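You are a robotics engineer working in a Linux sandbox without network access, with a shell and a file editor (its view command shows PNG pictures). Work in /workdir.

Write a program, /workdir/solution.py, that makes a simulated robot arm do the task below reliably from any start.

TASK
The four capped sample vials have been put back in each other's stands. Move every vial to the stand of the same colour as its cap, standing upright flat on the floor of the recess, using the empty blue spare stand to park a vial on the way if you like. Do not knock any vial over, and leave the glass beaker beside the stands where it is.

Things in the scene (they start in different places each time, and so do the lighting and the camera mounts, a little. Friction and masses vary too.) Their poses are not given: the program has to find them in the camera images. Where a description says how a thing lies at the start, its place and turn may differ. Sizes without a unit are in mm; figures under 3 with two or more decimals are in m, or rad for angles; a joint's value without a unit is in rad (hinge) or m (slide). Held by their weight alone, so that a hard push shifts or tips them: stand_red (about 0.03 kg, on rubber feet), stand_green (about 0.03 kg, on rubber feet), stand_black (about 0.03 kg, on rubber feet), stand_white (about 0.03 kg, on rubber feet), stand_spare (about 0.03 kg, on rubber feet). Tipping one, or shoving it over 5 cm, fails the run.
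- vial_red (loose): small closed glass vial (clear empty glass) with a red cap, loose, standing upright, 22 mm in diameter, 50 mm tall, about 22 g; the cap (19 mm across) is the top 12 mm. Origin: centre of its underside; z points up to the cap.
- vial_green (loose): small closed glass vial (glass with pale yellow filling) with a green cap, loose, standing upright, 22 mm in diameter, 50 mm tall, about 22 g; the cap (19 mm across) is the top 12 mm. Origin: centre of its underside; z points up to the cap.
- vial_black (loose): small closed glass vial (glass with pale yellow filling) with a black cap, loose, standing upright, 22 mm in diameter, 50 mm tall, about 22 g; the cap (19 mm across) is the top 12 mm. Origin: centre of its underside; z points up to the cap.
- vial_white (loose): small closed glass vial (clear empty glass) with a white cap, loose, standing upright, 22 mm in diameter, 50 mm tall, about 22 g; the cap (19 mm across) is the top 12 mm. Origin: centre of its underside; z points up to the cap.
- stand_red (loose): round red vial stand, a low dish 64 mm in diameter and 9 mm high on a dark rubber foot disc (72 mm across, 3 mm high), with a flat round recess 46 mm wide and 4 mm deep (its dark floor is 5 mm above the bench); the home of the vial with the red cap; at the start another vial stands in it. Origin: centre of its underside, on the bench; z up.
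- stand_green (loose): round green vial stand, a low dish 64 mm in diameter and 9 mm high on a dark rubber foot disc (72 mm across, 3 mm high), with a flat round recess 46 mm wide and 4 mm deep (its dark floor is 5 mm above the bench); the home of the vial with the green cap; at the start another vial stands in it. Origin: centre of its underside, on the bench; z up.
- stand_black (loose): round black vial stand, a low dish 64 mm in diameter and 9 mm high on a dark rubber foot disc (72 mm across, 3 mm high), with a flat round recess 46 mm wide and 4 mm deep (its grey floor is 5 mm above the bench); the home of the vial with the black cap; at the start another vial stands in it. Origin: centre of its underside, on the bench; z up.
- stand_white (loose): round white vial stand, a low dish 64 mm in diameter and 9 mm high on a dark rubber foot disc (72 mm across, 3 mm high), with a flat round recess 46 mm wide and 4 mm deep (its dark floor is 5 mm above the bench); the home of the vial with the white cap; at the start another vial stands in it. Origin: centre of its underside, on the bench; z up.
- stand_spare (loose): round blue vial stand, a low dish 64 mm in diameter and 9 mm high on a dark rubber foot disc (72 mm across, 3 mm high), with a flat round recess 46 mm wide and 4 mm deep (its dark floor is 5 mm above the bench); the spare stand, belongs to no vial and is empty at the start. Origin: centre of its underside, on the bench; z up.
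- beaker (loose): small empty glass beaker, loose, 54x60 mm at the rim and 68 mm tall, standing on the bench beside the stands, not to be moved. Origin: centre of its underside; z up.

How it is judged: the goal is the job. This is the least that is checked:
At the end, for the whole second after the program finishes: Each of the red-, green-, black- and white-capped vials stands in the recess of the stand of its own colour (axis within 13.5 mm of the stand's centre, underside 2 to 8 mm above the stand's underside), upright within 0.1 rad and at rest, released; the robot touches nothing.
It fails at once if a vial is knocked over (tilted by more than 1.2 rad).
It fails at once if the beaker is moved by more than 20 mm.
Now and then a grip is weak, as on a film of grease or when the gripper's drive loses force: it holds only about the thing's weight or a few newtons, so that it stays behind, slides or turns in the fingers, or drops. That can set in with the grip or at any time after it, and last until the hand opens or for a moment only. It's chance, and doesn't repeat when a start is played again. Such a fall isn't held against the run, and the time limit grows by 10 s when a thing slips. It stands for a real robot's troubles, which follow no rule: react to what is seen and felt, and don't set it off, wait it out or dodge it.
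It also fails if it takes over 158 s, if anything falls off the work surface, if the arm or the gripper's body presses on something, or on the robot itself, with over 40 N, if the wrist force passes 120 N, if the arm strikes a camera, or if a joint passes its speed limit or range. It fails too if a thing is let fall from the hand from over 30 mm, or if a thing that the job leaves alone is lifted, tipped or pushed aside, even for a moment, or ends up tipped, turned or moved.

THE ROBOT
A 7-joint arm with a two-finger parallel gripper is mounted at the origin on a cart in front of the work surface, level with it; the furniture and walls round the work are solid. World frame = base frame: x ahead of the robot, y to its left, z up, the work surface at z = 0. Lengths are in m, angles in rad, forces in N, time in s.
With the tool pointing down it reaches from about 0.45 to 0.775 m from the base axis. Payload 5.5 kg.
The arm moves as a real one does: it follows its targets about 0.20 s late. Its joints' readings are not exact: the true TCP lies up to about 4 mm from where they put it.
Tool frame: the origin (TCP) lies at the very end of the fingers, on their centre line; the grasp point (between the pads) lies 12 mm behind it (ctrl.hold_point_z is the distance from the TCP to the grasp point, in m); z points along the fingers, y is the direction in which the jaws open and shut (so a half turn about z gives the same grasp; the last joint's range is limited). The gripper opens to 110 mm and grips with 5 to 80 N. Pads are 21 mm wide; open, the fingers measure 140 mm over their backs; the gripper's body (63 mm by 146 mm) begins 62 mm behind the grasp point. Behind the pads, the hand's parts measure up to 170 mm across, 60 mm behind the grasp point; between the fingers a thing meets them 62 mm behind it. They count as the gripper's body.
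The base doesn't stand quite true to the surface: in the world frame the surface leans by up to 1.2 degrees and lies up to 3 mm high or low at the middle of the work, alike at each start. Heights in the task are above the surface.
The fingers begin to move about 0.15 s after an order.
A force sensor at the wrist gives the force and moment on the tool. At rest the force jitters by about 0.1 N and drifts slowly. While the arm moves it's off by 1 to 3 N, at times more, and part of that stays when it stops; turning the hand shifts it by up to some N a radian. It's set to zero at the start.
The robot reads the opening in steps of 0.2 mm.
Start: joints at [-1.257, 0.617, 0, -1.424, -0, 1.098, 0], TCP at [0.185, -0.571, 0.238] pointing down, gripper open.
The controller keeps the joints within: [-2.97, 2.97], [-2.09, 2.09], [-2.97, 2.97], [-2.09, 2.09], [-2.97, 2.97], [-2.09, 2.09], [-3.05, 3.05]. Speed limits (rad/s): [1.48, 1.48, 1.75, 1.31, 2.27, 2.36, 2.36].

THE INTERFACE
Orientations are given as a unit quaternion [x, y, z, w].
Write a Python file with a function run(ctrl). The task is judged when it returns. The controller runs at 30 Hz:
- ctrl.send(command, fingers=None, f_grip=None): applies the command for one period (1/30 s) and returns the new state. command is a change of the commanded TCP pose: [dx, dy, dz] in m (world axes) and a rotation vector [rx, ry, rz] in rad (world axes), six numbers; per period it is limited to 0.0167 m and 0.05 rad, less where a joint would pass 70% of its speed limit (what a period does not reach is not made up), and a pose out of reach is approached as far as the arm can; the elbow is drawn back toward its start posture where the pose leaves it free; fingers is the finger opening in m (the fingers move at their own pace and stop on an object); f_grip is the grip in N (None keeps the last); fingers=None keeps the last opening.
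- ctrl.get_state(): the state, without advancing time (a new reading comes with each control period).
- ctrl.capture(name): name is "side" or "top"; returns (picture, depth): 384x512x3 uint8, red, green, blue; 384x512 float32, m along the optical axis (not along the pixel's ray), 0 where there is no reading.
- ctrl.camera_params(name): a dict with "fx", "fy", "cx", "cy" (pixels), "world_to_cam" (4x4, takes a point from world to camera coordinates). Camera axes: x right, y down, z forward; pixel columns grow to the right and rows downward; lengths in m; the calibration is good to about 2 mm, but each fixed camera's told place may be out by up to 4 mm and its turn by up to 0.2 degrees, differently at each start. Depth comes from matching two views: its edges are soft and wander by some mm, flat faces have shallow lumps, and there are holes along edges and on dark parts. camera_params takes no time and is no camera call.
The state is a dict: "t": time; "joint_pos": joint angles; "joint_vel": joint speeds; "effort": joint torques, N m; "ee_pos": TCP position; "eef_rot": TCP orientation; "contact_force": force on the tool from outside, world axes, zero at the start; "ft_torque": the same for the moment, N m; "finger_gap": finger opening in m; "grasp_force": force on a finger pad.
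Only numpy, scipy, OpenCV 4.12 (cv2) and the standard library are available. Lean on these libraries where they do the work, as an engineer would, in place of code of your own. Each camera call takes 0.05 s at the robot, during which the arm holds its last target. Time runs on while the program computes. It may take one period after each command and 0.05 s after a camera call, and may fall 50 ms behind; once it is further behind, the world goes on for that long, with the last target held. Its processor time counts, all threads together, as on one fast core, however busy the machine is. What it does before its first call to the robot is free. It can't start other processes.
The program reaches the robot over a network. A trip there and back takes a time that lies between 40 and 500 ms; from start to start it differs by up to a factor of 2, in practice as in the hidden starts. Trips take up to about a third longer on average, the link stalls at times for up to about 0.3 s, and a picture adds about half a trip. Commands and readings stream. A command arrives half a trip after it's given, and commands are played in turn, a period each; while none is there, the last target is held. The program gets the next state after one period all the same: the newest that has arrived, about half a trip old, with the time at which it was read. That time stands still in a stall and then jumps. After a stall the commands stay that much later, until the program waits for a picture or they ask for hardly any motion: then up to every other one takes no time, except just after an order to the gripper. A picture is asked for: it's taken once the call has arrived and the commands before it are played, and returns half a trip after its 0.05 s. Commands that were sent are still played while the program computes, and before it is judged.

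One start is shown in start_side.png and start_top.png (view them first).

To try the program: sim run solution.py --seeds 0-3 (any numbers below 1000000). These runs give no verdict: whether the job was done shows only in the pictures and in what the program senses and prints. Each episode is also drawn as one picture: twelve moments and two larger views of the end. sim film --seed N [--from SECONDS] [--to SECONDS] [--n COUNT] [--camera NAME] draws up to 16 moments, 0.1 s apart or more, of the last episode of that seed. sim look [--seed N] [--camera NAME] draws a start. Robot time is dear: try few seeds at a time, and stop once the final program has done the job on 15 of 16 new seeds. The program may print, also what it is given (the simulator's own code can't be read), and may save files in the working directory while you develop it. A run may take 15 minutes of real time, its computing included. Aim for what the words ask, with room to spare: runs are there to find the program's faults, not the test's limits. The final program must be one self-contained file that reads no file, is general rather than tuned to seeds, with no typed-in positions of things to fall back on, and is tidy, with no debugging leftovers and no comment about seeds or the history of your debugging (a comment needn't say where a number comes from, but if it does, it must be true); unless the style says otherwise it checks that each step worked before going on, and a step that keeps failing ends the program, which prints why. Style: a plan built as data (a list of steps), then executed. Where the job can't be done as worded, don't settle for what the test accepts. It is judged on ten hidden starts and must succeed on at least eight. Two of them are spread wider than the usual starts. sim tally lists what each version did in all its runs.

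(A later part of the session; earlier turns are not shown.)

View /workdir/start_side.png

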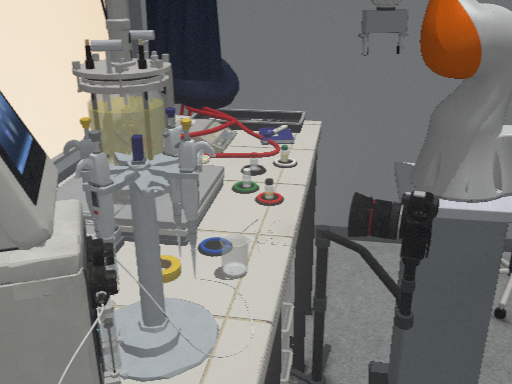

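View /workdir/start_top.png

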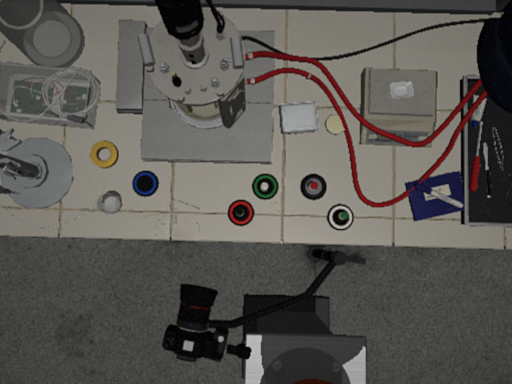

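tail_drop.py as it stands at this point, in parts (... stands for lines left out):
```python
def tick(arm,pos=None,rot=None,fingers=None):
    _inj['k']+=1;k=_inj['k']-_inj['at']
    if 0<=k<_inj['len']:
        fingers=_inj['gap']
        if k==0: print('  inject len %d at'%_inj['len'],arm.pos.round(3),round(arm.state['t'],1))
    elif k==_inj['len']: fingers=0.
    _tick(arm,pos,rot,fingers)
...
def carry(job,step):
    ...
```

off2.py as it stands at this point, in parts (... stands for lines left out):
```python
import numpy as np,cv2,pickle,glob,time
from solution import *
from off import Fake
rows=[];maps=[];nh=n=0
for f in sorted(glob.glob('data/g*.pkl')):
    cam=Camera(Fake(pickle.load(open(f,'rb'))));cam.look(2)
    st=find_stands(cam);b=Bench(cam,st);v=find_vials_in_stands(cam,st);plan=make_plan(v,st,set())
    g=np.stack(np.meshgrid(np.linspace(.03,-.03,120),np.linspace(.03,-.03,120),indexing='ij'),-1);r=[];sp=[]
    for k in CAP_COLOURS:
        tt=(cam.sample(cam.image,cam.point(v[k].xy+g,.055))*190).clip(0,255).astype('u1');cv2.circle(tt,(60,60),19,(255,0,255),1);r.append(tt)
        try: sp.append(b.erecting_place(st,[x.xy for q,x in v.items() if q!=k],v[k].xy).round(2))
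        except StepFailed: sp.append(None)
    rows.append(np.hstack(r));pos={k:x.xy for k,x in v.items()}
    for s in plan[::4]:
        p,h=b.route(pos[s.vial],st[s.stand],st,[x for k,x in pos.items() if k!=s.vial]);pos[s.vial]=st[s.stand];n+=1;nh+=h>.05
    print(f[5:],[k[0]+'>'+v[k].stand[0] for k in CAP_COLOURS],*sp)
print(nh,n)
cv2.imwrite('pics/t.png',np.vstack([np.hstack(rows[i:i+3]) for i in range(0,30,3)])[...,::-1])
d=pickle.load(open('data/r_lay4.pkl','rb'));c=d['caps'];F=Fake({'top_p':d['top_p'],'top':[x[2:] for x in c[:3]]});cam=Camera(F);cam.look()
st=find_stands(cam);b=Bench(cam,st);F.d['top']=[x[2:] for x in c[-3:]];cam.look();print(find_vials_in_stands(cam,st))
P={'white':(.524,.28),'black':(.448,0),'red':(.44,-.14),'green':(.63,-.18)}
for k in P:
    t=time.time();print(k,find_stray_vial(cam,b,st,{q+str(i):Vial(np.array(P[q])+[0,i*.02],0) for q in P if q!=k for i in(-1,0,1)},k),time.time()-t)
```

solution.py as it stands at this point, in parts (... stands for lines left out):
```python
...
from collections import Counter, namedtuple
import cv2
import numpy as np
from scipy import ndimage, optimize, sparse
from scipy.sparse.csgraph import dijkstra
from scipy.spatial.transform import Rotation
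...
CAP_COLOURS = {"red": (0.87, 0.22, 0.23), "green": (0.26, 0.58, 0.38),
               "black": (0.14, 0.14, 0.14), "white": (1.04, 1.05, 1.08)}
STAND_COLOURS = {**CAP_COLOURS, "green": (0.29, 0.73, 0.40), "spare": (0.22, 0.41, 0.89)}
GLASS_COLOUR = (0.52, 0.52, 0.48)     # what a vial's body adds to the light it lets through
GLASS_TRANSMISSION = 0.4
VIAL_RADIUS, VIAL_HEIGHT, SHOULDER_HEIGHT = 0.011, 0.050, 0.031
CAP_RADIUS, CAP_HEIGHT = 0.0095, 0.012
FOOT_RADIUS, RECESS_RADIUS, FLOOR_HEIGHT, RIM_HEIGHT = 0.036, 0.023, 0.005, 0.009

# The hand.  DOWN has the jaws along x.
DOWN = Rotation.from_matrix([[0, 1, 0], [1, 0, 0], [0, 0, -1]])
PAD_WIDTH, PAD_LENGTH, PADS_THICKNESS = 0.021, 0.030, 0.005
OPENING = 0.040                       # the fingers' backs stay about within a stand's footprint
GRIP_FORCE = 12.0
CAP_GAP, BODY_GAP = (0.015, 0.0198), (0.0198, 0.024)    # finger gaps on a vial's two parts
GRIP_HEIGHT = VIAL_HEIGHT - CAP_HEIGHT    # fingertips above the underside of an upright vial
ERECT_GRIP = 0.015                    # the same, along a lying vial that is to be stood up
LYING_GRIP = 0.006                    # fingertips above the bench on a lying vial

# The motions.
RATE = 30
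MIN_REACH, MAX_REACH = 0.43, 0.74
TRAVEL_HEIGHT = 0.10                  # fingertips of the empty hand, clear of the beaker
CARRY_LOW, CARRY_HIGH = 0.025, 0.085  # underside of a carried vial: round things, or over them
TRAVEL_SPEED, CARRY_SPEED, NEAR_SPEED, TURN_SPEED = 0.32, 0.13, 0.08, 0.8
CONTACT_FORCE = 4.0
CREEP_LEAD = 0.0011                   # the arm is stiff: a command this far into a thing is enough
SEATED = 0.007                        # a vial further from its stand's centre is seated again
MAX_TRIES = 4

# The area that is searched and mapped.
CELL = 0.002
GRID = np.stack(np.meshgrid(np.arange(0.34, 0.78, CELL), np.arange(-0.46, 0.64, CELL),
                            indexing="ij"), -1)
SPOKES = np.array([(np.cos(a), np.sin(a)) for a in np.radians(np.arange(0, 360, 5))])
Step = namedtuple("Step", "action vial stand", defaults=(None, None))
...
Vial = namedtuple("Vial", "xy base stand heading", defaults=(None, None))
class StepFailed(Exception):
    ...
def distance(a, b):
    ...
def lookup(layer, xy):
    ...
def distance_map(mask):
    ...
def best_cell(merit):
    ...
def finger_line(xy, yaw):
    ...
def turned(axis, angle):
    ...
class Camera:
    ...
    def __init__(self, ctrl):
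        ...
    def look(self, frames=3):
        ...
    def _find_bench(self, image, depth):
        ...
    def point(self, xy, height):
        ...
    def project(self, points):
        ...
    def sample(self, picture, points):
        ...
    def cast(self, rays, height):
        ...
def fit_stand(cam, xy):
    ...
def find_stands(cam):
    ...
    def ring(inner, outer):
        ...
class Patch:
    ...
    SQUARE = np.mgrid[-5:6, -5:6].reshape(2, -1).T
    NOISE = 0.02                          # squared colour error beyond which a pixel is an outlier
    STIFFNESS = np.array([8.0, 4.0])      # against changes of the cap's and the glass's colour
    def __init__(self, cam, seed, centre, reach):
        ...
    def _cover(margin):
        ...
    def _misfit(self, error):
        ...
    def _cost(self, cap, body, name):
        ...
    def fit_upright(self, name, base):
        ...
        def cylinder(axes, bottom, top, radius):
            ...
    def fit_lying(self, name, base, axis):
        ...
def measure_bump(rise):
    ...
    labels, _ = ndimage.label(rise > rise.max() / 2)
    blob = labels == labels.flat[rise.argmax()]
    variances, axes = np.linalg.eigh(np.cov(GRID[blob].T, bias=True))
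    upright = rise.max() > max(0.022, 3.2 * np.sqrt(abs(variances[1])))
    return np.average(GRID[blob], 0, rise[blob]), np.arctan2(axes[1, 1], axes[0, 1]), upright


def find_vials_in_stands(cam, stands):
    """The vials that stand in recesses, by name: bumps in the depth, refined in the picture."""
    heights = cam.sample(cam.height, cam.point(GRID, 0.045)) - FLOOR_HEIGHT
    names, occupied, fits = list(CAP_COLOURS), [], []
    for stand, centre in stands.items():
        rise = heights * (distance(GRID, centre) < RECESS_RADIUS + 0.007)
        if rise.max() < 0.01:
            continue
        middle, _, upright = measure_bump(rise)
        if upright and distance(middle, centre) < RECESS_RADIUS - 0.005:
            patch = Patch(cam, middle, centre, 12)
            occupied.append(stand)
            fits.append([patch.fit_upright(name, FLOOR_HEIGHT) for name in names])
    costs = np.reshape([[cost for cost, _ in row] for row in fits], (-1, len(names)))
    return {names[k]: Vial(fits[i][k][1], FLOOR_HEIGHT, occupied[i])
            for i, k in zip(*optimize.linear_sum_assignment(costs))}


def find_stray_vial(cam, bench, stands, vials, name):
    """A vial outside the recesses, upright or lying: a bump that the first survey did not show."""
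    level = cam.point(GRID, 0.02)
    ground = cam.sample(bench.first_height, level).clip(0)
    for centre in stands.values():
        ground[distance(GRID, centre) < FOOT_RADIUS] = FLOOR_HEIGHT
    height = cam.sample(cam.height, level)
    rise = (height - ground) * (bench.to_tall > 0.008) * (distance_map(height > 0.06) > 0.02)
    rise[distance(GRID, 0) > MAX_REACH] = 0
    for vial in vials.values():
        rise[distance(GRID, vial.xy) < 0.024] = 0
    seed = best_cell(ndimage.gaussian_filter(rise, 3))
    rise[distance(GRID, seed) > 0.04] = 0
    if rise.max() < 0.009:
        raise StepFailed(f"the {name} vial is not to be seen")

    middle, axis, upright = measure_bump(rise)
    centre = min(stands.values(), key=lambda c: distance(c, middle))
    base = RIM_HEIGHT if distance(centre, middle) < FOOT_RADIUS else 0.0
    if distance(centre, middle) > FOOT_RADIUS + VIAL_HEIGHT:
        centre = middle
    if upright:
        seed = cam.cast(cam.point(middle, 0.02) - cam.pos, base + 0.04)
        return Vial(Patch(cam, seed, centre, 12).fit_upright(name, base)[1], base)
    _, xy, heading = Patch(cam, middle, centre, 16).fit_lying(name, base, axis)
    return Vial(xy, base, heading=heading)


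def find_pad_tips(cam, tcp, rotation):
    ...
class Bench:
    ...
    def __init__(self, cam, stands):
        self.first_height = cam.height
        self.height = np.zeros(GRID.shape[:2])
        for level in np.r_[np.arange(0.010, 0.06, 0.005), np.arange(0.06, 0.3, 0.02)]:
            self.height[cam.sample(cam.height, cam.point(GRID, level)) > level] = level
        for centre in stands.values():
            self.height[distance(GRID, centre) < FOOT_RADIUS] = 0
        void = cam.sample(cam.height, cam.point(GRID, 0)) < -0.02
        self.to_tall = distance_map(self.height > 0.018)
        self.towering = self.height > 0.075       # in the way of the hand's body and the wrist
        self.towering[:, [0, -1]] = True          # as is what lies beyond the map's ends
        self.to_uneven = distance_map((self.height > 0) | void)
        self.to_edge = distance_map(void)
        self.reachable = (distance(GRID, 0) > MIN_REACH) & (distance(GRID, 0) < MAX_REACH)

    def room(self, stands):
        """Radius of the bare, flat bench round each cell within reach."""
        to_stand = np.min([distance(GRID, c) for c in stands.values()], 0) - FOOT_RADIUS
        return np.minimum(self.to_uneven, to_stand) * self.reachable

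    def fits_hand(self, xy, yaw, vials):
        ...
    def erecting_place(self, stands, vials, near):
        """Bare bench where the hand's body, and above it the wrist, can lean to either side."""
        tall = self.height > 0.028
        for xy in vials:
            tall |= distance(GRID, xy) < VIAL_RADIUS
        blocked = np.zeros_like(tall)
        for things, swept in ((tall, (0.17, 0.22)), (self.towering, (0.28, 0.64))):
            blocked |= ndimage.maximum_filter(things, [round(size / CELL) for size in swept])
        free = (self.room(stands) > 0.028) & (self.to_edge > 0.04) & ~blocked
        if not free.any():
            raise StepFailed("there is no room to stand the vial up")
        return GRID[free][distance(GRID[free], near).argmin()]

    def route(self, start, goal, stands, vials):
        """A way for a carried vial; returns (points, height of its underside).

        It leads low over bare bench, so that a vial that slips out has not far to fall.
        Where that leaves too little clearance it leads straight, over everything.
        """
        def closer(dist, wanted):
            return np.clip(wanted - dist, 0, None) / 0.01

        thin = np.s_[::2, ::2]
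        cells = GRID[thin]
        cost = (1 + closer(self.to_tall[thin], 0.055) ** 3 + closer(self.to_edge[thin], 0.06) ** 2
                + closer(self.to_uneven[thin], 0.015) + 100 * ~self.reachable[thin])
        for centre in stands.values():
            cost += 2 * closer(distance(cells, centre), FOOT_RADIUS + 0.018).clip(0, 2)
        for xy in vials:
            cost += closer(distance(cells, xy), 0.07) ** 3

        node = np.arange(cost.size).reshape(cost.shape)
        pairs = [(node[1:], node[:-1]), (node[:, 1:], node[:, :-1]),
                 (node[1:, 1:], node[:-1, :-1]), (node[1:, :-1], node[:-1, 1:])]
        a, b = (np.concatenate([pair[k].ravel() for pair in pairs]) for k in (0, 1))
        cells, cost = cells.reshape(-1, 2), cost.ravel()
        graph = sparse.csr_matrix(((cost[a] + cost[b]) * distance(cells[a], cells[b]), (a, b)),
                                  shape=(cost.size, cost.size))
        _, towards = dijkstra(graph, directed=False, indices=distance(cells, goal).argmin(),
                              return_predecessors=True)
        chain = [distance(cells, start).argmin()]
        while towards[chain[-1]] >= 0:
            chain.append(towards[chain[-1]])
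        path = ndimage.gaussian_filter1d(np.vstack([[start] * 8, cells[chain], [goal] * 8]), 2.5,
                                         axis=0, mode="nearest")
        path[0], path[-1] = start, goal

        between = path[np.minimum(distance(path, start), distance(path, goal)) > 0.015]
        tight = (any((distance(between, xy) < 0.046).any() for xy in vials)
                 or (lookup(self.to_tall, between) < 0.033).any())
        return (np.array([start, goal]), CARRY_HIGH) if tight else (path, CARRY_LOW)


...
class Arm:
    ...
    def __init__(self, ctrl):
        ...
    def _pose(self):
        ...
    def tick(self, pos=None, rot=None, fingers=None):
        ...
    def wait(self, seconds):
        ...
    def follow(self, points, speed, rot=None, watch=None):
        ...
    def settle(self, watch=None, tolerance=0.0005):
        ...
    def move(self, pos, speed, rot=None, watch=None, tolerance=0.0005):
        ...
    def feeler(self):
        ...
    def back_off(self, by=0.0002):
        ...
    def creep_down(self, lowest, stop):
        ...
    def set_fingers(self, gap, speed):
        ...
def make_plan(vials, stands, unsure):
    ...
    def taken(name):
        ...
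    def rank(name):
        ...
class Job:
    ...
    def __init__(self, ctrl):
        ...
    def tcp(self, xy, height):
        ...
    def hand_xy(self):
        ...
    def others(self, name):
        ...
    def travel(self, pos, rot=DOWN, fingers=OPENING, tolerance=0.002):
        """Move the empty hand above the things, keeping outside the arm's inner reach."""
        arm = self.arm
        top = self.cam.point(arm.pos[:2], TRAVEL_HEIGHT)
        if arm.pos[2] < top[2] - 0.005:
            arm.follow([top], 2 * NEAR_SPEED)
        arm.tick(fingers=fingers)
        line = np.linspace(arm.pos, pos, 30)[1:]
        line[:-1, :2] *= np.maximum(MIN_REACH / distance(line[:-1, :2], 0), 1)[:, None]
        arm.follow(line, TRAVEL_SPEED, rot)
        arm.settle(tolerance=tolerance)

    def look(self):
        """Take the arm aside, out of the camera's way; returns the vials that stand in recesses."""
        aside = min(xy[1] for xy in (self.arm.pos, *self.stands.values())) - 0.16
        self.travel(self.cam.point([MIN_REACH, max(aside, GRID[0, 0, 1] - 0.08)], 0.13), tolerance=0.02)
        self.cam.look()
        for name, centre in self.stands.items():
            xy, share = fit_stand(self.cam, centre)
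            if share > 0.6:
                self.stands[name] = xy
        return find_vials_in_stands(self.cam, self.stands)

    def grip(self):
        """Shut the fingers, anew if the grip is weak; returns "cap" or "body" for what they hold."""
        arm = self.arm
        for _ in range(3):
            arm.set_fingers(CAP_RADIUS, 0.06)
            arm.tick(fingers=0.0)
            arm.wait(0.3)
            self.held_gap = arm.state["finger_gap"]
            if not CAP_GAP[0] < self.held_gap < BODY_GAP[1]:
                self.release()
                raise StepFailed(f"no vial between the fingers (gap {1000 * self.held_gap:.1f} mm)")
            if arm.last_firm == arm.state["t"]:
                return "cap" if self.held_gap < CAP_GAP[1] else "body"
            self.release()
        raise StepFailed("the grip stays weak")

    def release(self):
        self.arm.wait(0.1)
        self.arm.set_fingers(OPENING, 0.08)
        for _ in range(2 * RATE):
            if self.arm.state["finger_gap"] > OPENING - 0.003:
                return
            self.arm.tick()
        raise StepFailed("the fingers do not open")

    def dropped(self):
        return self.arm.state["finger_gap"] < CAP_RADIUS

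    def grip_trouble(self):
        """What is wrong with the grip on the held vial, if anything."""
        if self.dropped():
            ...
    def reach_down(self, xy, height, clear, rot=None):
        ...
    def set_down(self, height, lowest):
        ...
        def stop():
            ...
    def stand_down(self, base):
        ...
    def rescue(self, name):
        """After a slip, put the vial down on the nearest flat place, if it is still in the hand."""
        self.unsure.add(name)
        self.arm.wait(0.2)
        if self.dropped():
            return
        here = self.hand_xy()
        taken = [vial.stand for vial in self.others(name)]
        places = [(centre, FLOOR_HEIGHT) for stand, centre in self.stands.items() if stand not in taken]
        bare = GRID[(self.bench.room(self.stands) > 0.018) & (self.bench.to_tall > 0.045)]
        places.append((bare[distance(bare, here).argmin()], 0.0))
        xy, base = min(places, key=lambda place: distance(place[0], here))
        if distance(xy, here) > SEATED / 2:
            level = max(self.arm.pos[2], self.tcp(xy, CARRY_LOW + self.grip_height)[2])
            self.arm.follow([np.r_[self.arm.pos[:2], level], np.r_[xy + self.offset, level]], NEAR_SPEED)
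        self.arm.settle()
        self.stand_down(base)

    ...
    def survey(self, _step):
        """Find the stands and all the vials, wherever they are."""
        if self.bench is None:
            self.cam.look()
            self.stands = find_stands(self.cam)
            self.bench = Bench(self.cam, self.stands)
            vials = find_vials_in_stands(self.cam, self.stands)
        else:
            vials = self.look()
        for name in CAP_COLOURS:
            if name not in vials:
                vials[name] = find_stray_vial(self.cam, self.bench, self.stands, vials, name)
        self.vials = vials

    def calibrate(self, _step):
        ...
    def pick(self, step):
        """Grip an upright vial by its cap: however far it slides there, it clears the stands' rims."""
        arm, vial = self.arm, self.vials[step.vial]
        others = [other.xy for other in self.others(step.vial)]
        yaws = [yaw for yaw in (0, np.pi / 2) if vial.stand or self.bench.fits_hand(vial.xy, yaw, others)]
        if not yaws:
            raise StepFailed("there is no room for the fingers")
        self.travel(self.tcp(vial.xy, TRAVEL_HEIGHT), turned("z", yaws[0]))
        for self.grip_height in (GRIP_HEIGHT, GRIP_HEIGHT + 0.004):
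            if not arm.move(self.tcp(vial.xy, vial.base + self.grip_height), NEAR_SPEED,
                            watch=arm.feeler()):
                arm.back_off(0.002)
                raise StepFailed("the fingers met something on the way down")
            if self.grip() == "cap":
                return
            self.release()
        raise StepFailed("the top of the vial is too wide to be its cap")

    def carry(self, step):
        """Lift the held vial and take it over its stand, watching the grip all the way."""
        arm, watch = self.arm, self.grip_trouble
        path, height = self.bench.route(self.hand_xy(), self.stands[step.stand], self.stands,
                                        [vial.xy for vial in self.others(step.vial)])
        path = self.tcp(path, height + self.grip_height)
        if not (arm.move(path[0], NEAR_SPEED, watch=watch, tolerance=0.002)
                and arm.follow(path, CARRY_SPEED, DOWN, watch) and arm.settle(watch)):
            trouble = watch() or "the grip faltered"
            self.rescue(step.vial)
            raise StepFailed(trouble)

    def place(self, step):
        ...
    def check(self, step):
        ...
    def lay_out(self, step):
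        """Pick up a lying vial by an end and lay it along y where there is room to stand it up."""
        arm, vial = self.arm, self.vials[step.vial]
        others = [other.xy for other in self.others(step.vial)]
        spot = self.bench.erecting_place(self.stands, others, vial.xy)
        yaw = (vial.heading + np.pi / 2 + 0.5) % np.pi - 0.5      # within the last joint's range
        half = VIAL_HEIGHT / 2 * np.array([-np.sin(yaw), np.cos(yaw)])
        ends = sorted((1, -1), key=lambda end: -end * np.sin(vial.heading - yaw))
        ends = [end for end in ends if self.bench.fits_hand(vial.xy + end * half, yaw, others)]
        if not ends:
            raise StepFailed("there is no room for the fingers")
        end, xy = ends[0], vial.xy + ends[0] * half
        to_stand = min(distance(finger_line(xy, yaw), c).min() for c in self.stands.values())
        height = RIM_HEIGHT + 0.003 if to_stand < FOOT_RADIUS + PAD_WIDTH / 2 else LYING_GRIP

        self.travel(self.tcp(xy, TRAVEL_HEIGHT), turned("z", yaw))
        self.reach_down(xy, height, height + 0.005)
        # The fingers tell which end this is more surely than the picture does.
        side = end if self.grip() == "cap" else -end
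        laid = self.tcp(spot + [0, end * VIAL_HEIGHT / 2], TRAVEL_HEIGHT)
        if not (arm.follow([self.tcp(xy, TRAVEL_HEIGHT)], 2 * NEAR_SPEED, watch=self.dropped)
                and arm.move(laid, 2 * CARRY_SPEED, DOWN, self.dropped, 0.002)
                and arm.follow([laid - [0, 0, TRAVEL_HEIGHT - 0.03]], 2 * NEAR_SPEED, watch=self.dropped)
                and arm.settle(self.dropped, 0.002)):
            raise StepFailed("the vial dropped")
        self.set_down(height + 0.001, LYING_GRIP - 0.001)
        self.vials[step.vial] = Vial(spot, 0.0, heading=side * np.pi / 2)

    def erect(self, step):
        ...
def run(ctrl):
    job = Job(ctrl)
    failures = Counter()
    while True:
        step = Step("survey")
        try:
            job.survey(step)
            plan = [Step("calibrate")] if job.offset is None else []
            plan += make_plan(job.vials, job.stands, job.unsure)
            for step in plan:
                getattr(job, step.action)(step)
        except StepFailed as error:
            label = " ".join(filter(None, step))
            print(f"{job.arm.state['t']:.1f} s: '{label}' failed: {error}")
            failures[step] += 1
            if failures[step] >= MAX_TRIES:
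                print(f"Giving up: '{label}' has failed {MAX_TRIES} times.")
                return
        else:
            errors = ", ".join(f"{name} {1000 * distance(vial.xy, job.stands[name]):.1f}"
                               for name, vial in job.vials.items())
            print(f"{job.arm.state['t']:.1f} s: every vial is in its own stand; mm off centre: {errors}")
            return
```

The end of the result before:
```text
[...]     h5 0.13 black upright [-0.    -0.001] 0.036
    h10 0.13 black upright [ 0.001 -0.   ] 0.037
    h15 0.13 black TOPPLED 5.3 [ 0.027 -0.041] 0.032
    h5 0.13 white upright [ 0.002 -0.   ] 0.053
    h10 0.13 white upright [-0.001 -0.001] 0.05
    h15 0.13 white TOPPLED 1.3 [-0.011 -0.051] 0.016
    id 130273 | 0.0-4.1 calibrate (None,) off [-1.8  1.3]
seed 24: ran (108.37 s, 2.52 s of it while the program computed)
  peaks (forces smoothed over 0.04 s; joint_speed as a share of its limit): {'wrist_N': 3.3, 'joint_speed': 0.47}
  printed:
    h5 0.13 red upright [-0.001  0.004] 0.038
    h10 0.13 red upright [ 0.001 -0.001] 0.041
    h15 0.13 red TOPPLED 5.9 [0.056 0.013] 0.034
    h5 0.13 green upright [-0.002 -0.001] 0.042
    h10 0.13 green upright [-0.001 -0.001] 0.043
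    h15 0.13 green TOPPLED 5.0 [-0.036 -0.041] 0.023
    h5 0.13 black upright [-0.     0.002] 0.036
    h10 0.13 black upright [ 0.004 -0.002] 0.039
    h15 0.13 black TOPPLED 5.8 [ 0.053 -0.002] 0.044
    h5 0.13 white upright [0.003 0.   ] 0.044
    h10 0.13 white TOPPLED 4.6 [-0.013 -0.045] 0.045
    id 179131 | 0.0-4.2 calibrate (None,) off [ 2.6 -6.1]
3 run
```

```bash
cd /workdir; cp solution.py v3.py; python3 - <<'E'
s=open('solution.py').read()
def rep(a,b):
    global s
    assert s.count(a)==1,(s.count(a),a);s=s.replace(a,b)
def between(a,b,new):
    global s
    i=s.index(a);j=s.index(b,i);s=s[:i]+new+s[j:]
rep('GRIP_HEIGHT = VIAL_HEIGHT - CAP_HEIGHT    # fingertips above the underside of an upright vial',
    'GRIP_HEIGHT = 0.040                   # fingertips above the underside of an upright vial')
between('CARRY_LOW, CARRY_HIGH','TRAVEL_SPEED','''# The underside of a carried vial.  A vial mostly topples if it falls much more than 10 mm.
CARRY_LOW = 0.012                     # over bare bench
CARRY_RIM = 0.0205                    # over stands: it clears the rim however far it has slid
CARRY_HIGH = 0.085                    # over the other vials and the beaker
''')
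rep('''        """Radius of the bare, flat bench round each cell within reach."""
        to_stand = np.min([distance(GRID, c) for c in stands.values()], 0) - FOOT_RADIUS
        return np.minimum(self.to_uneven, to_stand) * self.reachable
''','''        """Radius of the bare, flat bench round each cell within reach."""
        to_stand = np.min([distance(GRID, c) for c in stands.values()], 0) - FOOT_RADIUS
        return np.minimum(self.to_uneven, to_stand) * self.reachable
''')
between('        blocked = np.zeros_like(tall)','        if not free.any()','''        low = np.any([distance(GRID, c) < FOOT_RADIUS for c in stands.values()], 0) | (self.height > 0.01)
        free = self.reachable & (self.to_edge > 0.035)
        for things, swept in ((low, (0.082, 0.084)), (tall, (0.17, 0.22)), (self.towering, (0.28, 0.64))):
            free &= ~ndimage.maximum_filter(things, [round(size / CELL) for size in swept])
''')
rep('''"""Bare bench where the hand's body, and above it the wrist, can lean to either side."""''','''"""Bare bench with room for the fingers, and for the body and wrist to lean either way."""''')
rep('returns (points, height of its underside).','returns (points, heights of its underside).')
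rep('''        for centre in stands.values():
            cost += 2 * closer(distance(cells, centre), FOOT_RADIUS + 0.018).clip(0, 2)
''','''        for centre in stands.values():
            cost += closer(distance(cells, centre), FOOT_RADIUS + 0.035).clip(0, 4)
''')
rep('''        return (np.array([start, goal]), CARRY_HIGH) if tight else (path, CARRY_LOW)
''','''        if tight:
            return np.array([start, goal]), np.full(2, CARRY_HIGH)
        return path, np.interp(lookup(self.room(stands), path), (0.018, 0.032), (CARRY_RIM, CARRY_LOW))
''')
rep('''        for name, centre in self.stands.items():
            xy, share = fit_stand(self.cam, centre)
            if share > 0.6:
                self.stands[name] = xy
''','''        fits = {name: fit_stand(self.cam, centre) for name, centre in self.stands.items()}
        if min(share for _, share in fits.values()) > 0.6:
            self.stands = {name: xy for name, (xy, _) in fits.items()}
        else:
            self.stands = find_stands(self.cam)
''')
between('    def grip(self)','    def release','''    def grip(self):
        """Shut the fingers, anew if the grip is weak; returns "cap" or "body" for what they hold."""
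        arm = self.arm
        for _ in range(4):
            arm.set_fingers(CAP_RADIUS, 0.06)
            arm.tick(fingers=0.0)
            arm.wait(0.3)
            self.held_gap = arm.state["finger_gap"]
            if not CAP_GAP[0] < self.held_gap < BODY_GAP[1]:
                self.release()
                raise StepFailed(f"no vial between the fingers (gap {1000 * self.held_gap:.1f} mm)")
            if arm.last_firm == arm.state["t"]:
                return "cap" if self.held_gap < CAP_GAP[1] else "body"
            self.release()
        raise StepFailed("the grip stays weak")

''')
between('        here = self.hand_xy()\n        taken','        self.arm.settle()\n        self.stand_down','''        here, taken = self.hand_xy(), [vial.stand for vial in self.others(name)]
        places = [(centre, FLOOR_HEIGHT) for stand, centre in self.stands.items() if stand not in taken]
        places.append((self.vials[name].xy, self.vials[name].base))
        bare = GRID[(self.bench.room(self.stands) > 0.018) & (self.bench.to_tall > 0.045)]
        places.append((bare[distance(bare, here).argmin()], 0.0))
        xy, base = min(places, key=lambda place: distance(place[0], here))
        if distance(xy, here) > SEATED / 2:
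            self.arm.follow([np.r_[xy + self.offset, self.arm.pos[2]]], NEAR_SPEED)
''')
rep('''"""Grip an upright vial by its cap: however far it slides there, it clears the stands' rims."""''','''"""Grip an upright vial by its cap, so that one that slips is not dragged along."""''')
rep('''        path, height = self.bench.route(self.hand_xy(), self.stands[step.stand], self.stands,
                                        [vial.xy for vial in self.others(step.vial)])
        path = self.tcp(path, height + self.grip_height)
        if not (arm.move(path[0], NEAR_SPEED, watch=watch, tolerance=0.002)
                and arm.follow(path, CARRY_SPEED, DOWN, watch) and arm.settle(watch)):
''','''        path, heights = self.bench.route(self.hand_xy(), self.stands[step.stand], self.stands,
                                         [vial.xy for vial in self.others(step.vial)])
        path = self.tcp(path, heights + self.grip_height)
        if not (arm.follow(path[:1], NEAR_SPEED, watch=watch)
                and arm.follow(path, CARRY_SPEED, DOWN, watch) and arm.settle(watch, 0.002)):
''')
between('''        # The fingers tell which end''','''        if not (arm.follow([self.tcp(xy, TRAVEL_HEIGHT)], 2''','''        self.grip()
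        at_spot = spot + [0, end * VIAL_HEIGHT / 2]
        laid = self.tcp(at_spot, TRAVEL_HEIGHT)
''')
rep('''        self.vials[step.vial] = Vial(spot, 0.0, heading=side * np.pi / 2)
''','''        # The fingers tell which end this is more surely than the picture does.
        self.reach_down(at_spot, LYING_GRIP, LYING_GRIP + 0.002)
        side = end if self.grip() == "cap" else -end
        self.release()
        self.vials[step.vial] = Vial(spot, 0.0, heading=side * np.pi / 2)
''')
open('solution.py','w').write(s)
E
sed -i 's/nh+=h>.05/nh+=h[0]>.05;low.append(((h<.014).sum(),len(h)))/; s/^rows=\[\];maps/low=[];rows=[];maps/; s/^print(nh,n)/print(nh,n,np.sum(low,0))/' off2.py
python3 off2.py | grep -v Vial | grep -o None | wc -l;  python3 off2.py | tail -6 | head -1
python3 - <<'E'
s=open('/workdir/tail_drop.py').read()
s=s.replace("fingers=_inj['gap']","fingers=.0187+.0012*(k+1)")
open('/workdir/tail_drop.py','w').write(s)
E
cat solution.py tail_drop.py tail_dbg.py > dbg.py; printf "VERBOSE=0\nWHICH=(1,4)\nLENS=(1,5,8,8)\n" >> dbg.py; sim run dbg.py --seeds 25-28 | grep -v drawn
```

```text
14
0 166 [ 5116 13100]
seed 25: ran (22.72 s, 2.73 s of it while the program computed)
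  peaks (forces smoothed over 0.04 s; joint_speed as a share of its limit): {'wrist_N': 2.36, 'joint_speed': 0.7}
  printed:
      inject len 5 at [0.502 0.173 0.06 ] 12.0
    12.6 s: 'carry white spare' failed: the vial is sliding out
    15.3 s: 'lay_out white' failed: there is no room to stand the vial up
    17.3 s: 'lay_out white' failed: there is no room to stand the vial up
    19.0 s: 'lay_out white' failed: there is no room to stand the vial up
    20.5 s: 'lay_out white' failed: there is no room to stand the vial up
    Giving up: 'lay_out white' has failed 4 times.
    id 139274 | 0.0-4.2 calibrate  off [1.4 0.9] | 12.4-12.6 rescue ('white',)  | 15.3-15.3 lay_out white  | 17.3-17.3 lay_out white  | 19.0-19.0 lay_out white  | 20.5-20.5 lay_out white 
seed 26: ran (138.82 s, 3.92 s of it while the program computed)
  peaks (forces smoothed over 0.04 s; joint_speed as a share of its limit): {'wrist_N': 16.86, 'joint_speed': 0.7}
  printed:
      inject len 5 at [0.579 0.02  0.054] 8.9
    9.6 s: 'carry red spare' failed: the vial dropped
      inject len 8 at [0.497 0.154 0.061] 43.8
    44.6 s: 'carry red red' failed: the vial dropped
    136.7 s: every vial is in its own stand; mm off centre: red 2.2, green 1.7, black 0.4, white 0.9
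    id 163052 | 0.0-4.2 calibrate  off [ 2.8 -3.4] | 9.4-9.6 rescue ('red',)  | 21.3-23.3 check red spare off [ 3.2 -3.4] err [-0.7 -0.9] | 33.6-35.9 check black black off [ 3.1 -3.4] err [0.2 0.8] | 44.4-44.6 rescue ('red',)  | 47.2-63.9 lay_out red  | 63.9-81.9 erect red  | 91.9-94.6 check red red off [ 3.5 -3.4] err [-1.6 -1.7] | 106.2-108.4 check green spare off [ 3.6 -3.4] err [-0.2 -1.1] | 119.6-122.0 check white white off [ 3.5 -3.4] err [0.4 0.3] | 133.7-136.7 check green green off [ 3.8 -3.4] err [-1.6  0.7]
seed 27: ran (145.95 s, 3.92 s of it while the program computed)
  peaks (forces smoothed over 0.04 s; joint_speed as a share of its limit): {'wrist_N': 17.19, 'joint_speed': 0.7}
  printed:
      inject len 8 at [0.478 0.215 0.055] 9.3
    10.1 s: 'carry white spare' failed: the vial dropped
      inject len 8 at [0.546 0.12  0.052] 50.3
    51.1 s: 'carry white white' failed: the vial dropped
    143.8 s: every vial is in its own stand; mm off centre: red 1.5, green 0.1, black 2.8, white 3.3
    id 134175 | 0.0-4.5 calibrate  off [-3.5  0.8] | 9.9-10.1 rescue ('white',)  | 23.8-27.3 check white spare off [-2.7  0.8] err [-1.5  0.3] | 37.6-40.4 check red red off [-2.2  0.8] err [-1.6 -0.8] | 50.9-51.1 rescue ('white',)  | 53.4-69.3 lay_out white  | 69.3-86.2 erect white  | 95.6-97.9 check white white off [-1.6  0.8] err [-2.3  2.4] | 110.4-114.0 check green spare off [-1.   0.8] err [-3.3 -1.2] | 127.6-129.6 check black black off [-1.4  0.8] err [2.6 0.1] | 140.7-143.8 check green green off [-1.4  0.8] err [0.1 0. ]
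seed 28: ran (81.19 s, 2.64 s of it while the program computed)
  peaks (forces smoothed over 0.04 s; joint_speed as a share of its limit): {'wrist_N': 16.95, 'joint_speed': 0.63}
  printed:
      inject len 5 at [ 0.455 -0.007  0.055] 9.2
    9.8 s: 'carry white spare' failed: the vial dropped
      inject len 1 at [0.48  0.211 0.06 ] 42.3
    79.2 s: every vial is in its own stand; mm off centre: red 0.5, green 0.7, black 2.0, white 3.0
    id 159426 | 0.0-4.4 calibrate  off [-0.5 -5.9] | 9.7-9.8 rescue ('white',)  | 20.9-22.9 check white spare off [-0.7 -5.9] err [0.4 0.4] | 33.7-35.8 check green green off [-0.5 -5.9] err [-0.7  0.1] | 45.1-47.9 check black black off [ 0.1 -5.9] err [-1.9  0.2] | 60.5-63.0 check red red off [ 0.1 -5.9] err [-0.3 -0.4] | 75.7-79.2 check white white off [ 0.6 -5.9] err [-3.  -0.1]
4 run
```

```bash
cd /workdir; python3 - <<'E'
s=open('solution.py').read()
def rep(a,b,n=1):
    global s
    assert s.count(a)==n,(s.count(a),a);s=s.replace(a,b)
rep("        self.towering[:, [0, -1]] = True          # as is what lies beyond the map's ends\n","        self.towering[:, -1] = True               # as may be what lies beyond the map's far end\n")
rep("# the arm is stiff: a command this far into a thing is enough","# lead of the command over the stiff arm when it feels its way")
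rep("def find_vials_in_stands(cam, stands):","def find_vials_in_stands(cam, bench, stands):")
rep("    heights = cam.sample(cam.height, cam.point(GRID, 0.045)) - FLOOR_HEIGHT\n","    heights = (cam.sample(cam.height, cam.point(GRID, 0.045)) - FLOOR_HEIGHT) * (bench.to_tall > 0.012)\n")
rep("find_vials_in_stands(self.cam, self.stands)","find_vials_in_stands(self.cam, self.bench, self.stands)",2)
rep('''        for self.grip_height in (GRIP_HEIGHT, GRIP_HEIGHT + 0.004):
            if not arm.move(self.tcp(vial.xy, vial.base + self.grip_height), NEAR_SPEED,
                            watch=arm.feeler()):
''','''        for height in (GRIP_HEIGHT, GRIP_HEIGHT + 0.004):
            if not arm.move(self.tcp(vial.xy, vial.base + height), NEAR_SPEED, watch=arm.feeler()):
''')
rep('''            if self.grip() == "cap":
                return
''','''            if self.grip() == "cap":
                self.grip_height = height
                return
''')
rep('''    def dropped(self):''','''    def holding(self):
        return CAP_GAP[0] < self.arm.state["finger_gap"] < BODY_GAP[1]

    def dropped(self):''')
rep("            if not CAP_GAP[0] < self.held_gap < BODY_GAP[1]:","            if not self.holding():")
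rep('''                print(f"Giving up: '{label}' has failed {MAX_TRIES} times.")
                return
''','''                print(f"Giving up: '{label}' has failed {MAX_TRIES} times.")
                return
            if job.holding():
                print("Giving up: a vial is still in the hand and could not be put down.")
                return
''')
open('solution.py','w').write(s)
E
sed -i 's/find_vials_in_stands(cam,st)/find_vials_in_stands(cam,b,st)/g' off2.py
python3 off2.py | grep -v Vial | grep -o None | wc -l; awk 'length>110' solution.py; sed -n '1,60p;425,900p' solution.py
```

```text
0
"""Put four capped vials into the stands of their own colours.

The top camera surveys the bench, a plan (a list of steps) is built from the
survey, and the steps are run in turn.  Each step checks its own outcome; when
one fails, the bench is surveyed again and the rest of the job is planned anew.
Units are m, rad, N and s; heights are measured from the bench.
"""
from collections import Counter, namedtuple

import cv2
import numpy as np
from scipy import ndimage, optimize, sparse
from scipy.sparse.csgraph import dijkstra
from scipy.spatial.transform import Rotation

# The things.  Colours are RGB relative to the colour of the bench.
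CAP_COLOURS = {"red": (0.87, 0.22, 0.23), "green": (0.26, 0.58, 0.38),
               "black": (0.14, 0.14, 0.14), "white": (1.04, 1.05, 1.08)}
STAND_COLOURS = {**CAP_COLOURS, "green": (0.29, 0.73, 0.40), "spare": (0.22, 0.41, 0.89)}
GLASS_COLOUR = (0.52, 0.52, 0.48)     # what a vial's body adds to the light it lets through
GLASS_TRANSMISSION = 0.4
VIAL_RADIUS, VIAL_HEIGHT, SHOULDER_HEIGHT = 0.011, 0.050, 0.031
CAP_RADIUS, CAP_HEIGHT = 0.0095, 0.012
FOOT_RADIUS, RECESS_RADIUS, FLOOR_HEIGHT, RIM_HEIGHT = 0.036, 0.023, 0.005, 0.009

# The hand.  DOWN has the jaws along x.
DOWN = Rotation.from_matrix([[0, 1, 0], [1, 0, 0], [0, 0, -1]])
PAD_WIDTH, PAD_LENGTH, PADS_THICKNESS = 0.021, 0.030, 0.005
OPENING = 0.040                       # the fingers' backs stay about within a stand's footprint
GRIP_FORCE = 12.0
CAP_GAP, BODY_GAP = (0.015, 0.0198), (0.0198, 0.024)    # finger gaps on a vial's two parts
GRIP_HEIGHT = 0.040                   # fingertips above the underside of an upright vial
ERECT_GRIP = 0.015                    # the same, along a lying vial that is to be stood up
LYING_GRIP = 0.006                    # fingertips above the bench on a lying vial

# The motions.
RATE = 30
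MIN_REACH, MAX_REACH = 0.43, 0.74
TRAVEL_HEIGHT = 0.10                  # fingertips of the empty hand, clear of the beaker
# The underside of a carried vial.  A vial mostly topples if it falls much more than 10 mm.
CARRY_LOW = 0.012                     # over bare bench
CARRY_RIM = 0.0205                    # over stands: it clears the rim however far it has slid
CARRY_HIGH = 0.085                    # over the other vials and the beaker
TRAVEL_SPEED, CARRY_SPEED, NEAR_SPEED, TURN_SPEED = 0.32, 0.13, 0.08, 0.8
CONTACT_FORCE = 4.0
CREEP_LEAD = 0.0011                   # lead of the command over the stiff arm when it feels its way
SEATED = 0.007                        # a vial further from its stand's centre is seated again
MAX_TRIES = 4

# The area that is searched and mapped.
CELL = 0.002
GRID = np.stack(np.meshgrid(np.arange(0.34, 0.78, CELL), np.arange(-0.46, 0.64, CELL),
                            indexing="ij"), -1)
SPOKES = np.array([(np.cos(a), np.sin(a)) for a in np.radians(np.arange(0, 360, 5))])

Step = namedtuple("Step", "action vial stand", defaults=(None, None))
# xy: the vial's middle; base: height of what it rests on; stand: whose recess it stands in;
# heading: None if upright, else the angle about z in which the cap of the lying vial points.
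Vial = namedtuple("Vial", "xy base stand heading", defaults=(None, None))

        _, towards = dijkstra(graph, directed=False, indices=distance(cells, goal).argmin(),
                              return_predecessors=True)
        chain = [distance(cells, start).argmin()]
        while towards[chain[-1]] >= 0:
            chain.append(towards[chain[-1]])
        path = ndimage.gaussian_filter1d(np.vstack([[start] * 8, cells[chain], [goal] * 8]), 2.5,
                                         axis=0, mode="nearest")
        path[0], path[-1] = start, goal

        between = path[np.minimum(distance(path, start), distance(path, goal)) > 0.015]
        tight = (any((distance(between, xy) < 0.046).any() for xy in vials)
                 or (lookup(self.to_tall, between) < 0.033).any())
        if tight:
            return np.array([start, goal]), np.full(2, CARRY_HIGH)
        return path, np.interp(lookup(self.room(stands), path), (0.018, 0.032), (CARRY_RIM, CARRY_LOW))


# ---------------------------------------------------------------- moving

class Arm:
    """Smooth motions of the commanded tool pose, with an optional watch on the readings."""

    def __init__(self, ctrl):
        self.ctrl = ctrl
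        self.state = ctrl.get_state()
        self.pos, self.rot = self._pose()
        self.last_firm = self.state["t"]      # when the fingers last pressed with full force

    def _pose(self):
        return np.array(self.state["ee_pos"]), Rotation.from_quat(self.state["eef_rot"])

    def tick(self, pos=None, rot=None, fingers=None):
        pos, rot = self.pos if pos is None else pos, self.rot if rot is None else rot
        command = np.r_[pos - self.pos, (rot * self.rot.inv()).as_rotvec()]
        self.state = self.ctrl.send(command, fingers=fingers, f_grip=GRIP_FORCE)
        self.pos, self.rot = pos, rot
        if self.state["grasp_force"] > 0.8 * GRIP_FORCE:
            self.last_firm = self.state["t"]

    def wait(self, seconds):
        """Hold still until the readings are `seconds` newer."""
        end = self.state["t"] + seconds
        for _ in range(round(seconds * RATE)):
            self.tick()
        while self.state["t"] < end:
            self.tick()

    def follow(self, points, speed, rot=None, watch=None):
        """Run along a polyline, turning to `rot`; brakes and returns False if `watch` fires."""
        points = np.vstack([self.pos, points])
        lengths = np.r_[0, np.cumsum(distance(points[1:], points[:-1]) + 1e-9)]
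        first = self.rot
        turn = np.zeros(3) if rot is None else (rot * first.inv()).as_rotvec()
        cruise = int(RATE * max(lengths[-1] / speed, np.linalg.norm(turn) / TURN_SPEED)) + 1
        pace = np.convolve(np.ones(cruise), np.hanning(14))
        for share in np.cumsum(pace) / pace.sum():
            pos = np.array([np.interp(share * lengths[-1], lengths, axis) for axis in points.T])
            stride = pos - self.pos
            self.tick(pos, Rotation.from_rotvec(share * turn) * first)
            if watch and watch():
                for fade in (0.6, 0.3):
                    self.tick(self.pos + fade * stride)
                return False
        return True

    def settle(self, watch=None, tolerance=0.0005):
        """Wait for the arm to arrive, making up any motion that the controller cut short."""
        goal_pos, goal_rot = self.pos, self.rot
        for _ in range(3):
            for _ in range(round(1.2 * RATE)):
                if watch and watch():
                    return False
                pos, rot = self._pose()
                if max(distance(pos, goal_pos), (rot * goal_rot.inv()).magnitude() / 10) < tolerance:
                    return True
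                self.tick()
            self.pos, self.rot = self._pose()
            if not self.follow([goal_pos], NEAR_SPEED, goal_rot, watch):
                return False
        self.wait(0.8)
        self.pos, self.rot = self._pose()
        raise StepFailed(f"the arm does not get to {np.round(goal_pos, 3)}")

    def move(self, pos, speed, rot=None, watch=None, tolerance=0.0005):
        return self.follow([pos], speed, rot, watch) and self.settle(watch, tolerance)

    def feeler(self):
        """A watch that fires when something pushes the tool up."""
        rest = self.state["contact_force"][2]
        return lambda: self.state["contact_force"][2] - rest > CONTACT_FORCE

    def back_off(self, by=0.0002):
        """Give up the lead that the command has over the arm on its way down."""
        goal = np.r_[self.pos[:2], self.state["ee_pos"][2] + by]
        while distance(goal, self.pos) > 0.008:
            self.tick(self.pos + 0.008 * (goal - self.pos) / distance(goal, self.pos))
        self.tick(goal)

    def creep_down(self, lowest, stop):
        """Sink to z = `lowest` or until `stop`, never commanding far ahead of the arm."""
        for _ in range(10 * RATE):
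            z = self.state["ee_pos"][2]
            if stop() or z < lowest + 0.0003:
                self.back_off()
                return
            self.tick(np.r_[self.pos[:2], max(min(self.pos[2], z - CREEP_LEAD), lowest)])
        raise StepFailed("the arm does not get down")

    def set_fingers(self, gap, speed):
        """Move the fingers gently."""
        now = self.state["finger_gap"]
        for opening in np.linspace(now, gap, int(RATE * abs(gap - now) / speed) + 2)[1:]:
            self.tick(fingers=opening)


# ---------------------------------------------------------------- the job

def make_plan(vials, stands, unsure):
    """Steps that take every vial home.  Vials in `unsure` are seated again even if at home."""
    plan = []
    for name, vial in vials.items():
        if vial.heading is not None:
            plan += [Step("lay_out", name), Step("erect", name)]
    place = {name: vial.stand for name, vial in vials.items()}
    todo = [name for name, vial in vials.items()
            if vial.stand != name or name in unsure or distance(vial.xy, stands[name]) > SEATED]

    def taken(name):
        return [stand for other, stand in place.items() if other != name]

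    def rank(name):
        """Strays first, then vials whose home is free; black shows badly on the spare's floor."""
        return (place[name] is not None, name in taken(name), name == "black",
                distance(vials[name].xy, stands["spare"]))

    while todo:
        name = min(todo, key=rank)
        target = next(stand for stand in (name, "spare", *stands) if stand not in taken(name))
        plan += [Step(action, name, target) for action in ("pick", "carry", "place", "check")]
        place[name] = target
        if target == name:
            todo.remove(name)
    return plan


class Job:
    """What is known about the scene, and the actions of which plans are made."""

    def __init__(self, ctrl):
        self.cam, self.arm = Camera(ctrl), Arm(ctrl)
        self.bench = self.stands = self.vials = None
        self.offset = None        # the arm's xy less the camera's xy of the same point
        self.offset_samples = 1
        self.sighted = []         # where the fingertips have been shown to the camera
        self.held_gap = None
        self.grip_height = GRIP_HEIGHT
        self.unsure = set()

    def tcp(self, xy, height):
        return self.cam.point(xy + self.offset, height)

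    def hand_xy(self):
        return self.arm.pos[:2] - self.offset

    def others(self, name):
        return [vial for other, vial in self.vials.items() if other != name]

    def travel(self, pos, rot=DOWN, fingers=OPENING, tolerance=0.002):
        """Move the empty hand above the things, keeping outside the arm's inner reach."""
        arm = self.arm
        top = self.cam.point(arm.pos[:2], TRAVEL_HEIGHT)
        if arm.pos[2] < top[2] - 0.005:
            arm.follow([top], 2 * NEAR_SPEED)
        arm.tick(fingers=fingers)
        line = np.linspace(arm.pos, pos, 30)[1:]
        line[:-1, :2] *= np.maximum(MIN_REACH / distance(line[:-1, :2], 0), 1)[:, None]
        arm.follow(line, TRAVEL_SPEED, rot)
        arm.settle(tolerance=tolerance)

    def look(self):
        """Take the arm aside, out of the camera's way; returns the vials that stand in recesses."""
        aside = min(xy[1] for xy in (self.arm.pos, *self.stands.values())) - 0.16
        self.travel(self.cam.point([MIN_REACH, max(aside, GRID[0, 0, 1] - 0.08)], 0.13), tolerance=0.02)
        self.cam.look()
        fits = {name: fit_stand(self.cam, centre) for name, centre in self.stands.items()}
        if min(share for _, share in fits.values()) > 0.6:
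            self.stands = {name: xy for name, (xy, _) in fits.items()}
        else:
            self.stands = find_stands(self.cam)
        return find_vials_in_stands(self.cam, self.bench, self.stands)

    def grip(self):
        """Shut the fingers, anew if the grip is weak; returns "cap" or "body" for what they hold."""
        arm = self.arm
        for _ in range(4):
            arm.set_fingers(CAP_RADIUS, 0.06)
            arm.tick(fingers=0.0)
            arm.wait(0.3)
            self.held_gap = arm.state["finger_gap"]
            if not self.holding():
                self.release()
                raise StepFailed(f"no vial between the fingers (gap {1000 * self.held_gap:.1f} mm)")
            if arm.last_firm == arm.state["t"]:
                return "cap" if self.held_gap < CAP_GAP[1] else "body"
            self.release()
        raise StepFailed("the grip stays weak")

    def release(self):
        self.arm.wait(0.1)
        self.arm.set_fingers(OPENING, 0.08)
        for _ in range(2 * RATE):
            if self.arm.state["finger_gap"] > OPENING - 0.003:
                return
            self.arm.tick()
        raise StepFailed("the fingers do not open")

    def holding(self):
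        return CAP_GAP[0] < self.arm.state["finger_gap"] < BODY_GAP[1]

    def dropped(self):
        return self.arm.state["finger_gap"] < CAP_RADIUS

    def grip_trouble(self):
        """What is wrong with the grip on the held vial, if anything."""
        if self.dropped():
            return "the vial dropped"
        if self.arm.state["finger_gap"] < self.held_gap - 0.0006:
            return "the vial is sliding out"
        if self.arm.state["t"] - self.arm.last_firm > 0.4:
            return "the grip has gone weak"
        return None

    def reach_down(self, xy, height, clear, rot=None):
        """Take the open fingertips down to `height`, feeling their way below `clear`."""
        self.arm.move(self.tcp(xy, clear), NEAR_SPEED, rot)
        pushed = self.arm.feeler()
        self.arm.creep_down(self.tcp(xy, height)[2], pushed)
        if pushed():
            self.arm.back_off(0.001)

    def set_down(self, height, lowest):
        """Lower the held vial until it rests, and let go; returns the fingertips' height then.

        It should rest with the fingertips between `height` and `lowest`.  If it has slid down
        in the grip it touches sooner, and gives way.
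        """
        arm, xy, pushed = self.arm, self.hand_xy(), self.arm.feeler()

        def stop():
            return pushed() or self.dropped()

        if not arm.move(self.tcp(xy, height + 0.0025), NEAR_SPEED / 2, watch=stop, tolerance=0.001):
            arm.back_off()
            arm.wait(0.4)
        arm.creep_down(self.tcp(xy, lowest)[2], stop)
        if self.dropped():
            raise StepFailed("the vial dropped")
        self.release()
        return arm.pos[2] - self.tcp(xy, 0)[2]

    def stand_down(self, base):
        """Set the upright vial down on a floor at height `base`; returns how early it touched."""
        height = base + self.grip_height
        return self.set_down(height, base + GRIP_HEIGHT - 0.003) - height

    def rescue(self, name):
        """After a slip, put the vial down on the nearest flat place, if it is still in the hand."""
        self.unsure.add(name)
        self.arm.wait(0.2)
        if self.dropped():
            return
        here, taken = self.hand_xy(), [vial.stand for vial in self.others(name)]
        places = [(centre, FLOOR_HEIGHT) for stand, centre in self.stands.items() if stand not in taken]
        places.append((self.vials[name].xy, self.vials[name].base))
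        bare = GRID[(self.bench.room(self.stands) > 0.018) & (self.bench.to_tall > 0.045)]
        places.append((bare[distance(bare, here).argmin()], 0.0))
        xy, base = min(places, key=lambda place: distance(place[0], here))
        if distance(xy, here) > SEATED / 2:
            self.arm.follow([np.r_[xy + self.offset, self.arm.pos[2]]], NEAR_SPEED)
        self.arm.settle()
        self.stand_down(base)

    # The actions.  Each takes its Step and raises StepFailed if it did not work.

    def survey(self, _step):
        """Find the stands and all the vials, wherever they are."""
        if self.bench is None:
            self.cam.look()
            self.stands = find_stands(self.cam)
            self.bench = Bench(self.cam, self.stands)
            vials = find_vials_in_stands(self.cam, self.bench, self.stands)
        else:
            vials = self.look()
        for name in CAP_COLOURS:
            if name not in vials:
                vials[name] = find_stray_vial(self.cam, self.bench, self.stands, vials, name)
        self.vials = vials

    def calibrate(self, _step):
        """Show the camera the fingertips over bare bench, to line the arm up with the picture."""
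        merit = (10 * np.minimum(self.bench.room(self.stands), 0.03)
                 - distance(GRID, np.mean(list(self.stands.values()), 0)))
        for xy in self.sighted:
            merit[distance(GRID, xy) < 0.06] = -np.inf
        self.sighted.append(best_cell(merit))
        height = TRAVEL_HEIGHT + 0.015
        xy = self.cam.cast(self.cam.point(self.sighted[-1], 0) - self.cam.pos, height)
        self.travel(self.cam.point(xy, height), turned("x", 1.0), fingers=0.0, tolerance=0.0005)
        self.cam.look(2)
        self.offset = -find_pad_tips(self.cam, self.arm.pos, self.arm.rot)

    def pick(self, step):
        """Grip an upright vial by its cap, so that one that slips is not dragged along."""
        arm, vial = self.arm, self.vials[step.vial]
        others = [other.xy for other in self.others(step.vial)]
        yaws = [yaw for yaw in (0, np.pi / 2) if vial.stand or self.bench.fits_hand(vial.xy, yaw, others)]
        if not yaws:
            raise StepFailed("there is no room for the fingers")
        self.travel(self.tcp(vial.xy, TRAVEL_HEIGHT), turned("z", yaws[0]))
        for height in (GRIP_HEIGHT, GRIP_HEIGHT + 0.004):
            if not arm.move(self.tcp(vial.xy, vial.base + height), NEAR_SPEED, watch=arm.feeler()):
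                arm.back_off(0.002)
                raise StepFailed("the fingers met something on the way down")
            if self.grip() == "cap":
                self.grip_height = height
                return
            self.release()
        raise StepFailed("the top of the vial is too wide to be its cap")

    def carry(self, step):
        """Lift the held vial and take it over its stand, watching the grip all the way."""
        arm, watch = self.arm, self.grip_trouble
        path, heights = self.bench.route(self.hand_xy(), self.stands[step.stand], self.stands,
                                         [vial.xy for vial in self.others(step.vial)])
        path = self.tcp(path, heights + self.grip_height)
        if not (arm.follow(path[:1], NEAR_SPEED, watch=watch)
                and arm.follow(path, CARRY_SPEED, DOWN, watch) and arm.settle(watch, 0.002)):
            trouble = watch() or "the grip faltered"
            self.rescue(step.vial)
            raise StepFailed(trouble)

    def place(self, step):
        """Stand the held vial in the recess; if it touches down early it may be on the rim."""
        self.unsure.add(step.vial)
        early = self.stand_down(FLOOR_HEIGHT)
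        if early > 0.003:
            raise StepFailed(f"the vial touched down {1000 * early:.0f} mm early")
        self.unsure.remove(step.vial)

    def check(self, step):
        """See that the vial stands in the middle of its stand, and the others where they were."""
        left_at = self.hand_xy()
        vials = self.look()
        expected = {name: vial.stand for name, vial in self.vials.items()} | {step.vial: step.stand}
        for name, stand in expected.items():
            if name not in vials or vials[name].stand != stand:
                raise StepFailed(f"the {name} vial is not in the {stand} stand")
        self.vials, xy = vials, vials[step.vial].xy
        # The jaws centre a vial, so along them it shows what is left of the camera's error.
        self.offset_samples += 1
        self.offset[0] += np.clip(left_at[0] - xy[0], -0.005, 0.005) / self.offset_samples
        if distance(xy, self.stands[step.stand]) > SEATED:
            raise StepFailed("the vial is off the middle of the recess")

    def lay_out(self, step):
        """Pick up a lying vial by an end and lay it along y where there is room to stand it up."""
        arm, vial = self.arm, self.vials[step.vial]
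        others = [other.xy for other in self.others(step.vial)]
        spot = self.bench.erecting_place(self.stands, others, vial.xy)
        yaw = (vial.heading + np.pi / 2 + 0.5) % np.pi - 0.5      # within the last joint's range
        half = VIAL_HEIGHT / 2 * np.array([-np.sin(yaw), np.cos(yaw)])
        ends = sorted((1, -1), key=lambda end: -end * np.sin(vial.heading - yaw))
        ends = [end for end in ends if self.bench.fits_hand(vial.xy + end * half, yaw, others)]
        if not ends:
            raise StepFailed("there is no room for the fingers")
        end, xy = ends[0], vial.xy + ends[0] * half
        to_stand = min(distance(finger_line(xy, yaw), c).min() for c in self.stands.values())
        height = RIM_HEIGHT + 0.003 if to_stand < FOOT_RADIUS + PAD_WIDTH / 2 else LYING_GRIP

        self.travel(self.tcp(xy, TRAVEL_HEIGHT), turned("z", yaw))
        self.reach_down(xy, height, height + 0.005)
        self.grip()
        at_spot = spot + [0, end * VIAL_HEIGHT / 2]
        laid = self.tcp(at_spot, TRAVEL_HEIGHT)
        if not (arm.follow([self.tcp(xy, TRAVEL_HEIGHT)], 2 * NEAR_SPEED, watch=self.dropped)
                and arm.move(laid, 2 * CARRY_SPEED, DOWN, self.dropped, 0.002)
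                and arm.follow([laid - [0, 0, TRAVEL_HEIGHT - 0.03]], 2 * NEAR_SPEED, watch=self.dropped)
                and arm.settle(self.dropped, 0.002)):
            raise StepFailed("the vial dropped")
        self.set_down(height + 0.001, LYING_GRIP - 0.001)
        # The fingers tell which end this is more surely than the picture does.
        self.reach_down(at_spot, LYING_GRIP, LYING_GRIP + 0.002)
        side = end if self.grip() == "cap" else -end
        self.release()
        self.vials[step.vial] = Vial(spot, 0.0, heading=side * np.pi / 2)

    def erect(self, step):
        """Grip the laid-out vial leaning 45 degrees to its cap, and lean 45 degrees the other way."""
        arm, vial = self.arm, self.vials[step.vial]
        side = np.sign(vial.heading)
        xy = vial.xy + [0, side * (ERECT_GRIP - VIAL_HEIGHT / 2)]
        height = VIAL_RADIUS + 0.001
        self.reach_down(xy, height, height + 0.004, turned("x", -side * np.pi / 4))
        self.grip()
        above = self.tcp(xy, ERECT_GRIP + 0.018)
        if not (arm.follow([above], NEAR_SPEED, watch=self.dropped)
                and arm.move(above, NEAR_SPEED, turned("x", side * np.pi / 4), self.dropped)):
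            raise StepFailed("the vial dropped")
        self.set_down(ERECT_GRIP + 0.002, ERECT_GRIP - 0.004)
        self.survey(step)
        if self.vials[step.vial].heading is not None:
            raise StepFailed("the vial is still lying")


def run(ctrl):
    job = Job(ctrl)
    failures = Counter()
    while True:
        step = Step("survey")
        try:
            job.survey(step)
            plan = [Step("calibrate")] if job.offset is None else []
            plan += make_plan(job.vials, job.stands, job.unsure)
            for step in plan:
                getattr(job, step.action)(step)
        except StepFailed as error:
            label = " ".join(filter(None, step))
            print(f"{job.arm.state['t']:.1f} s: '{label}' failed: {error}")
            failures[step] += 1
            if failures[step] >= MAX_TRIES:
                print(f"Giving up: '{label}' has failed {MAX_TRIES} times.")
                return
            if job.holding():
                print("Giving up: a vial is still in the hand and could not be put down.")
                return
        else:
            errors = ", ".join(f"{name} {1000 * distance(vial.xy, job.stands[name]):.1f}"
                               for name, vial in job.vials.items())
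            print(f"{job.arm.state['t']:.1f} s: every vial is in its own stand; mm off centre: {errors}")
            return
```

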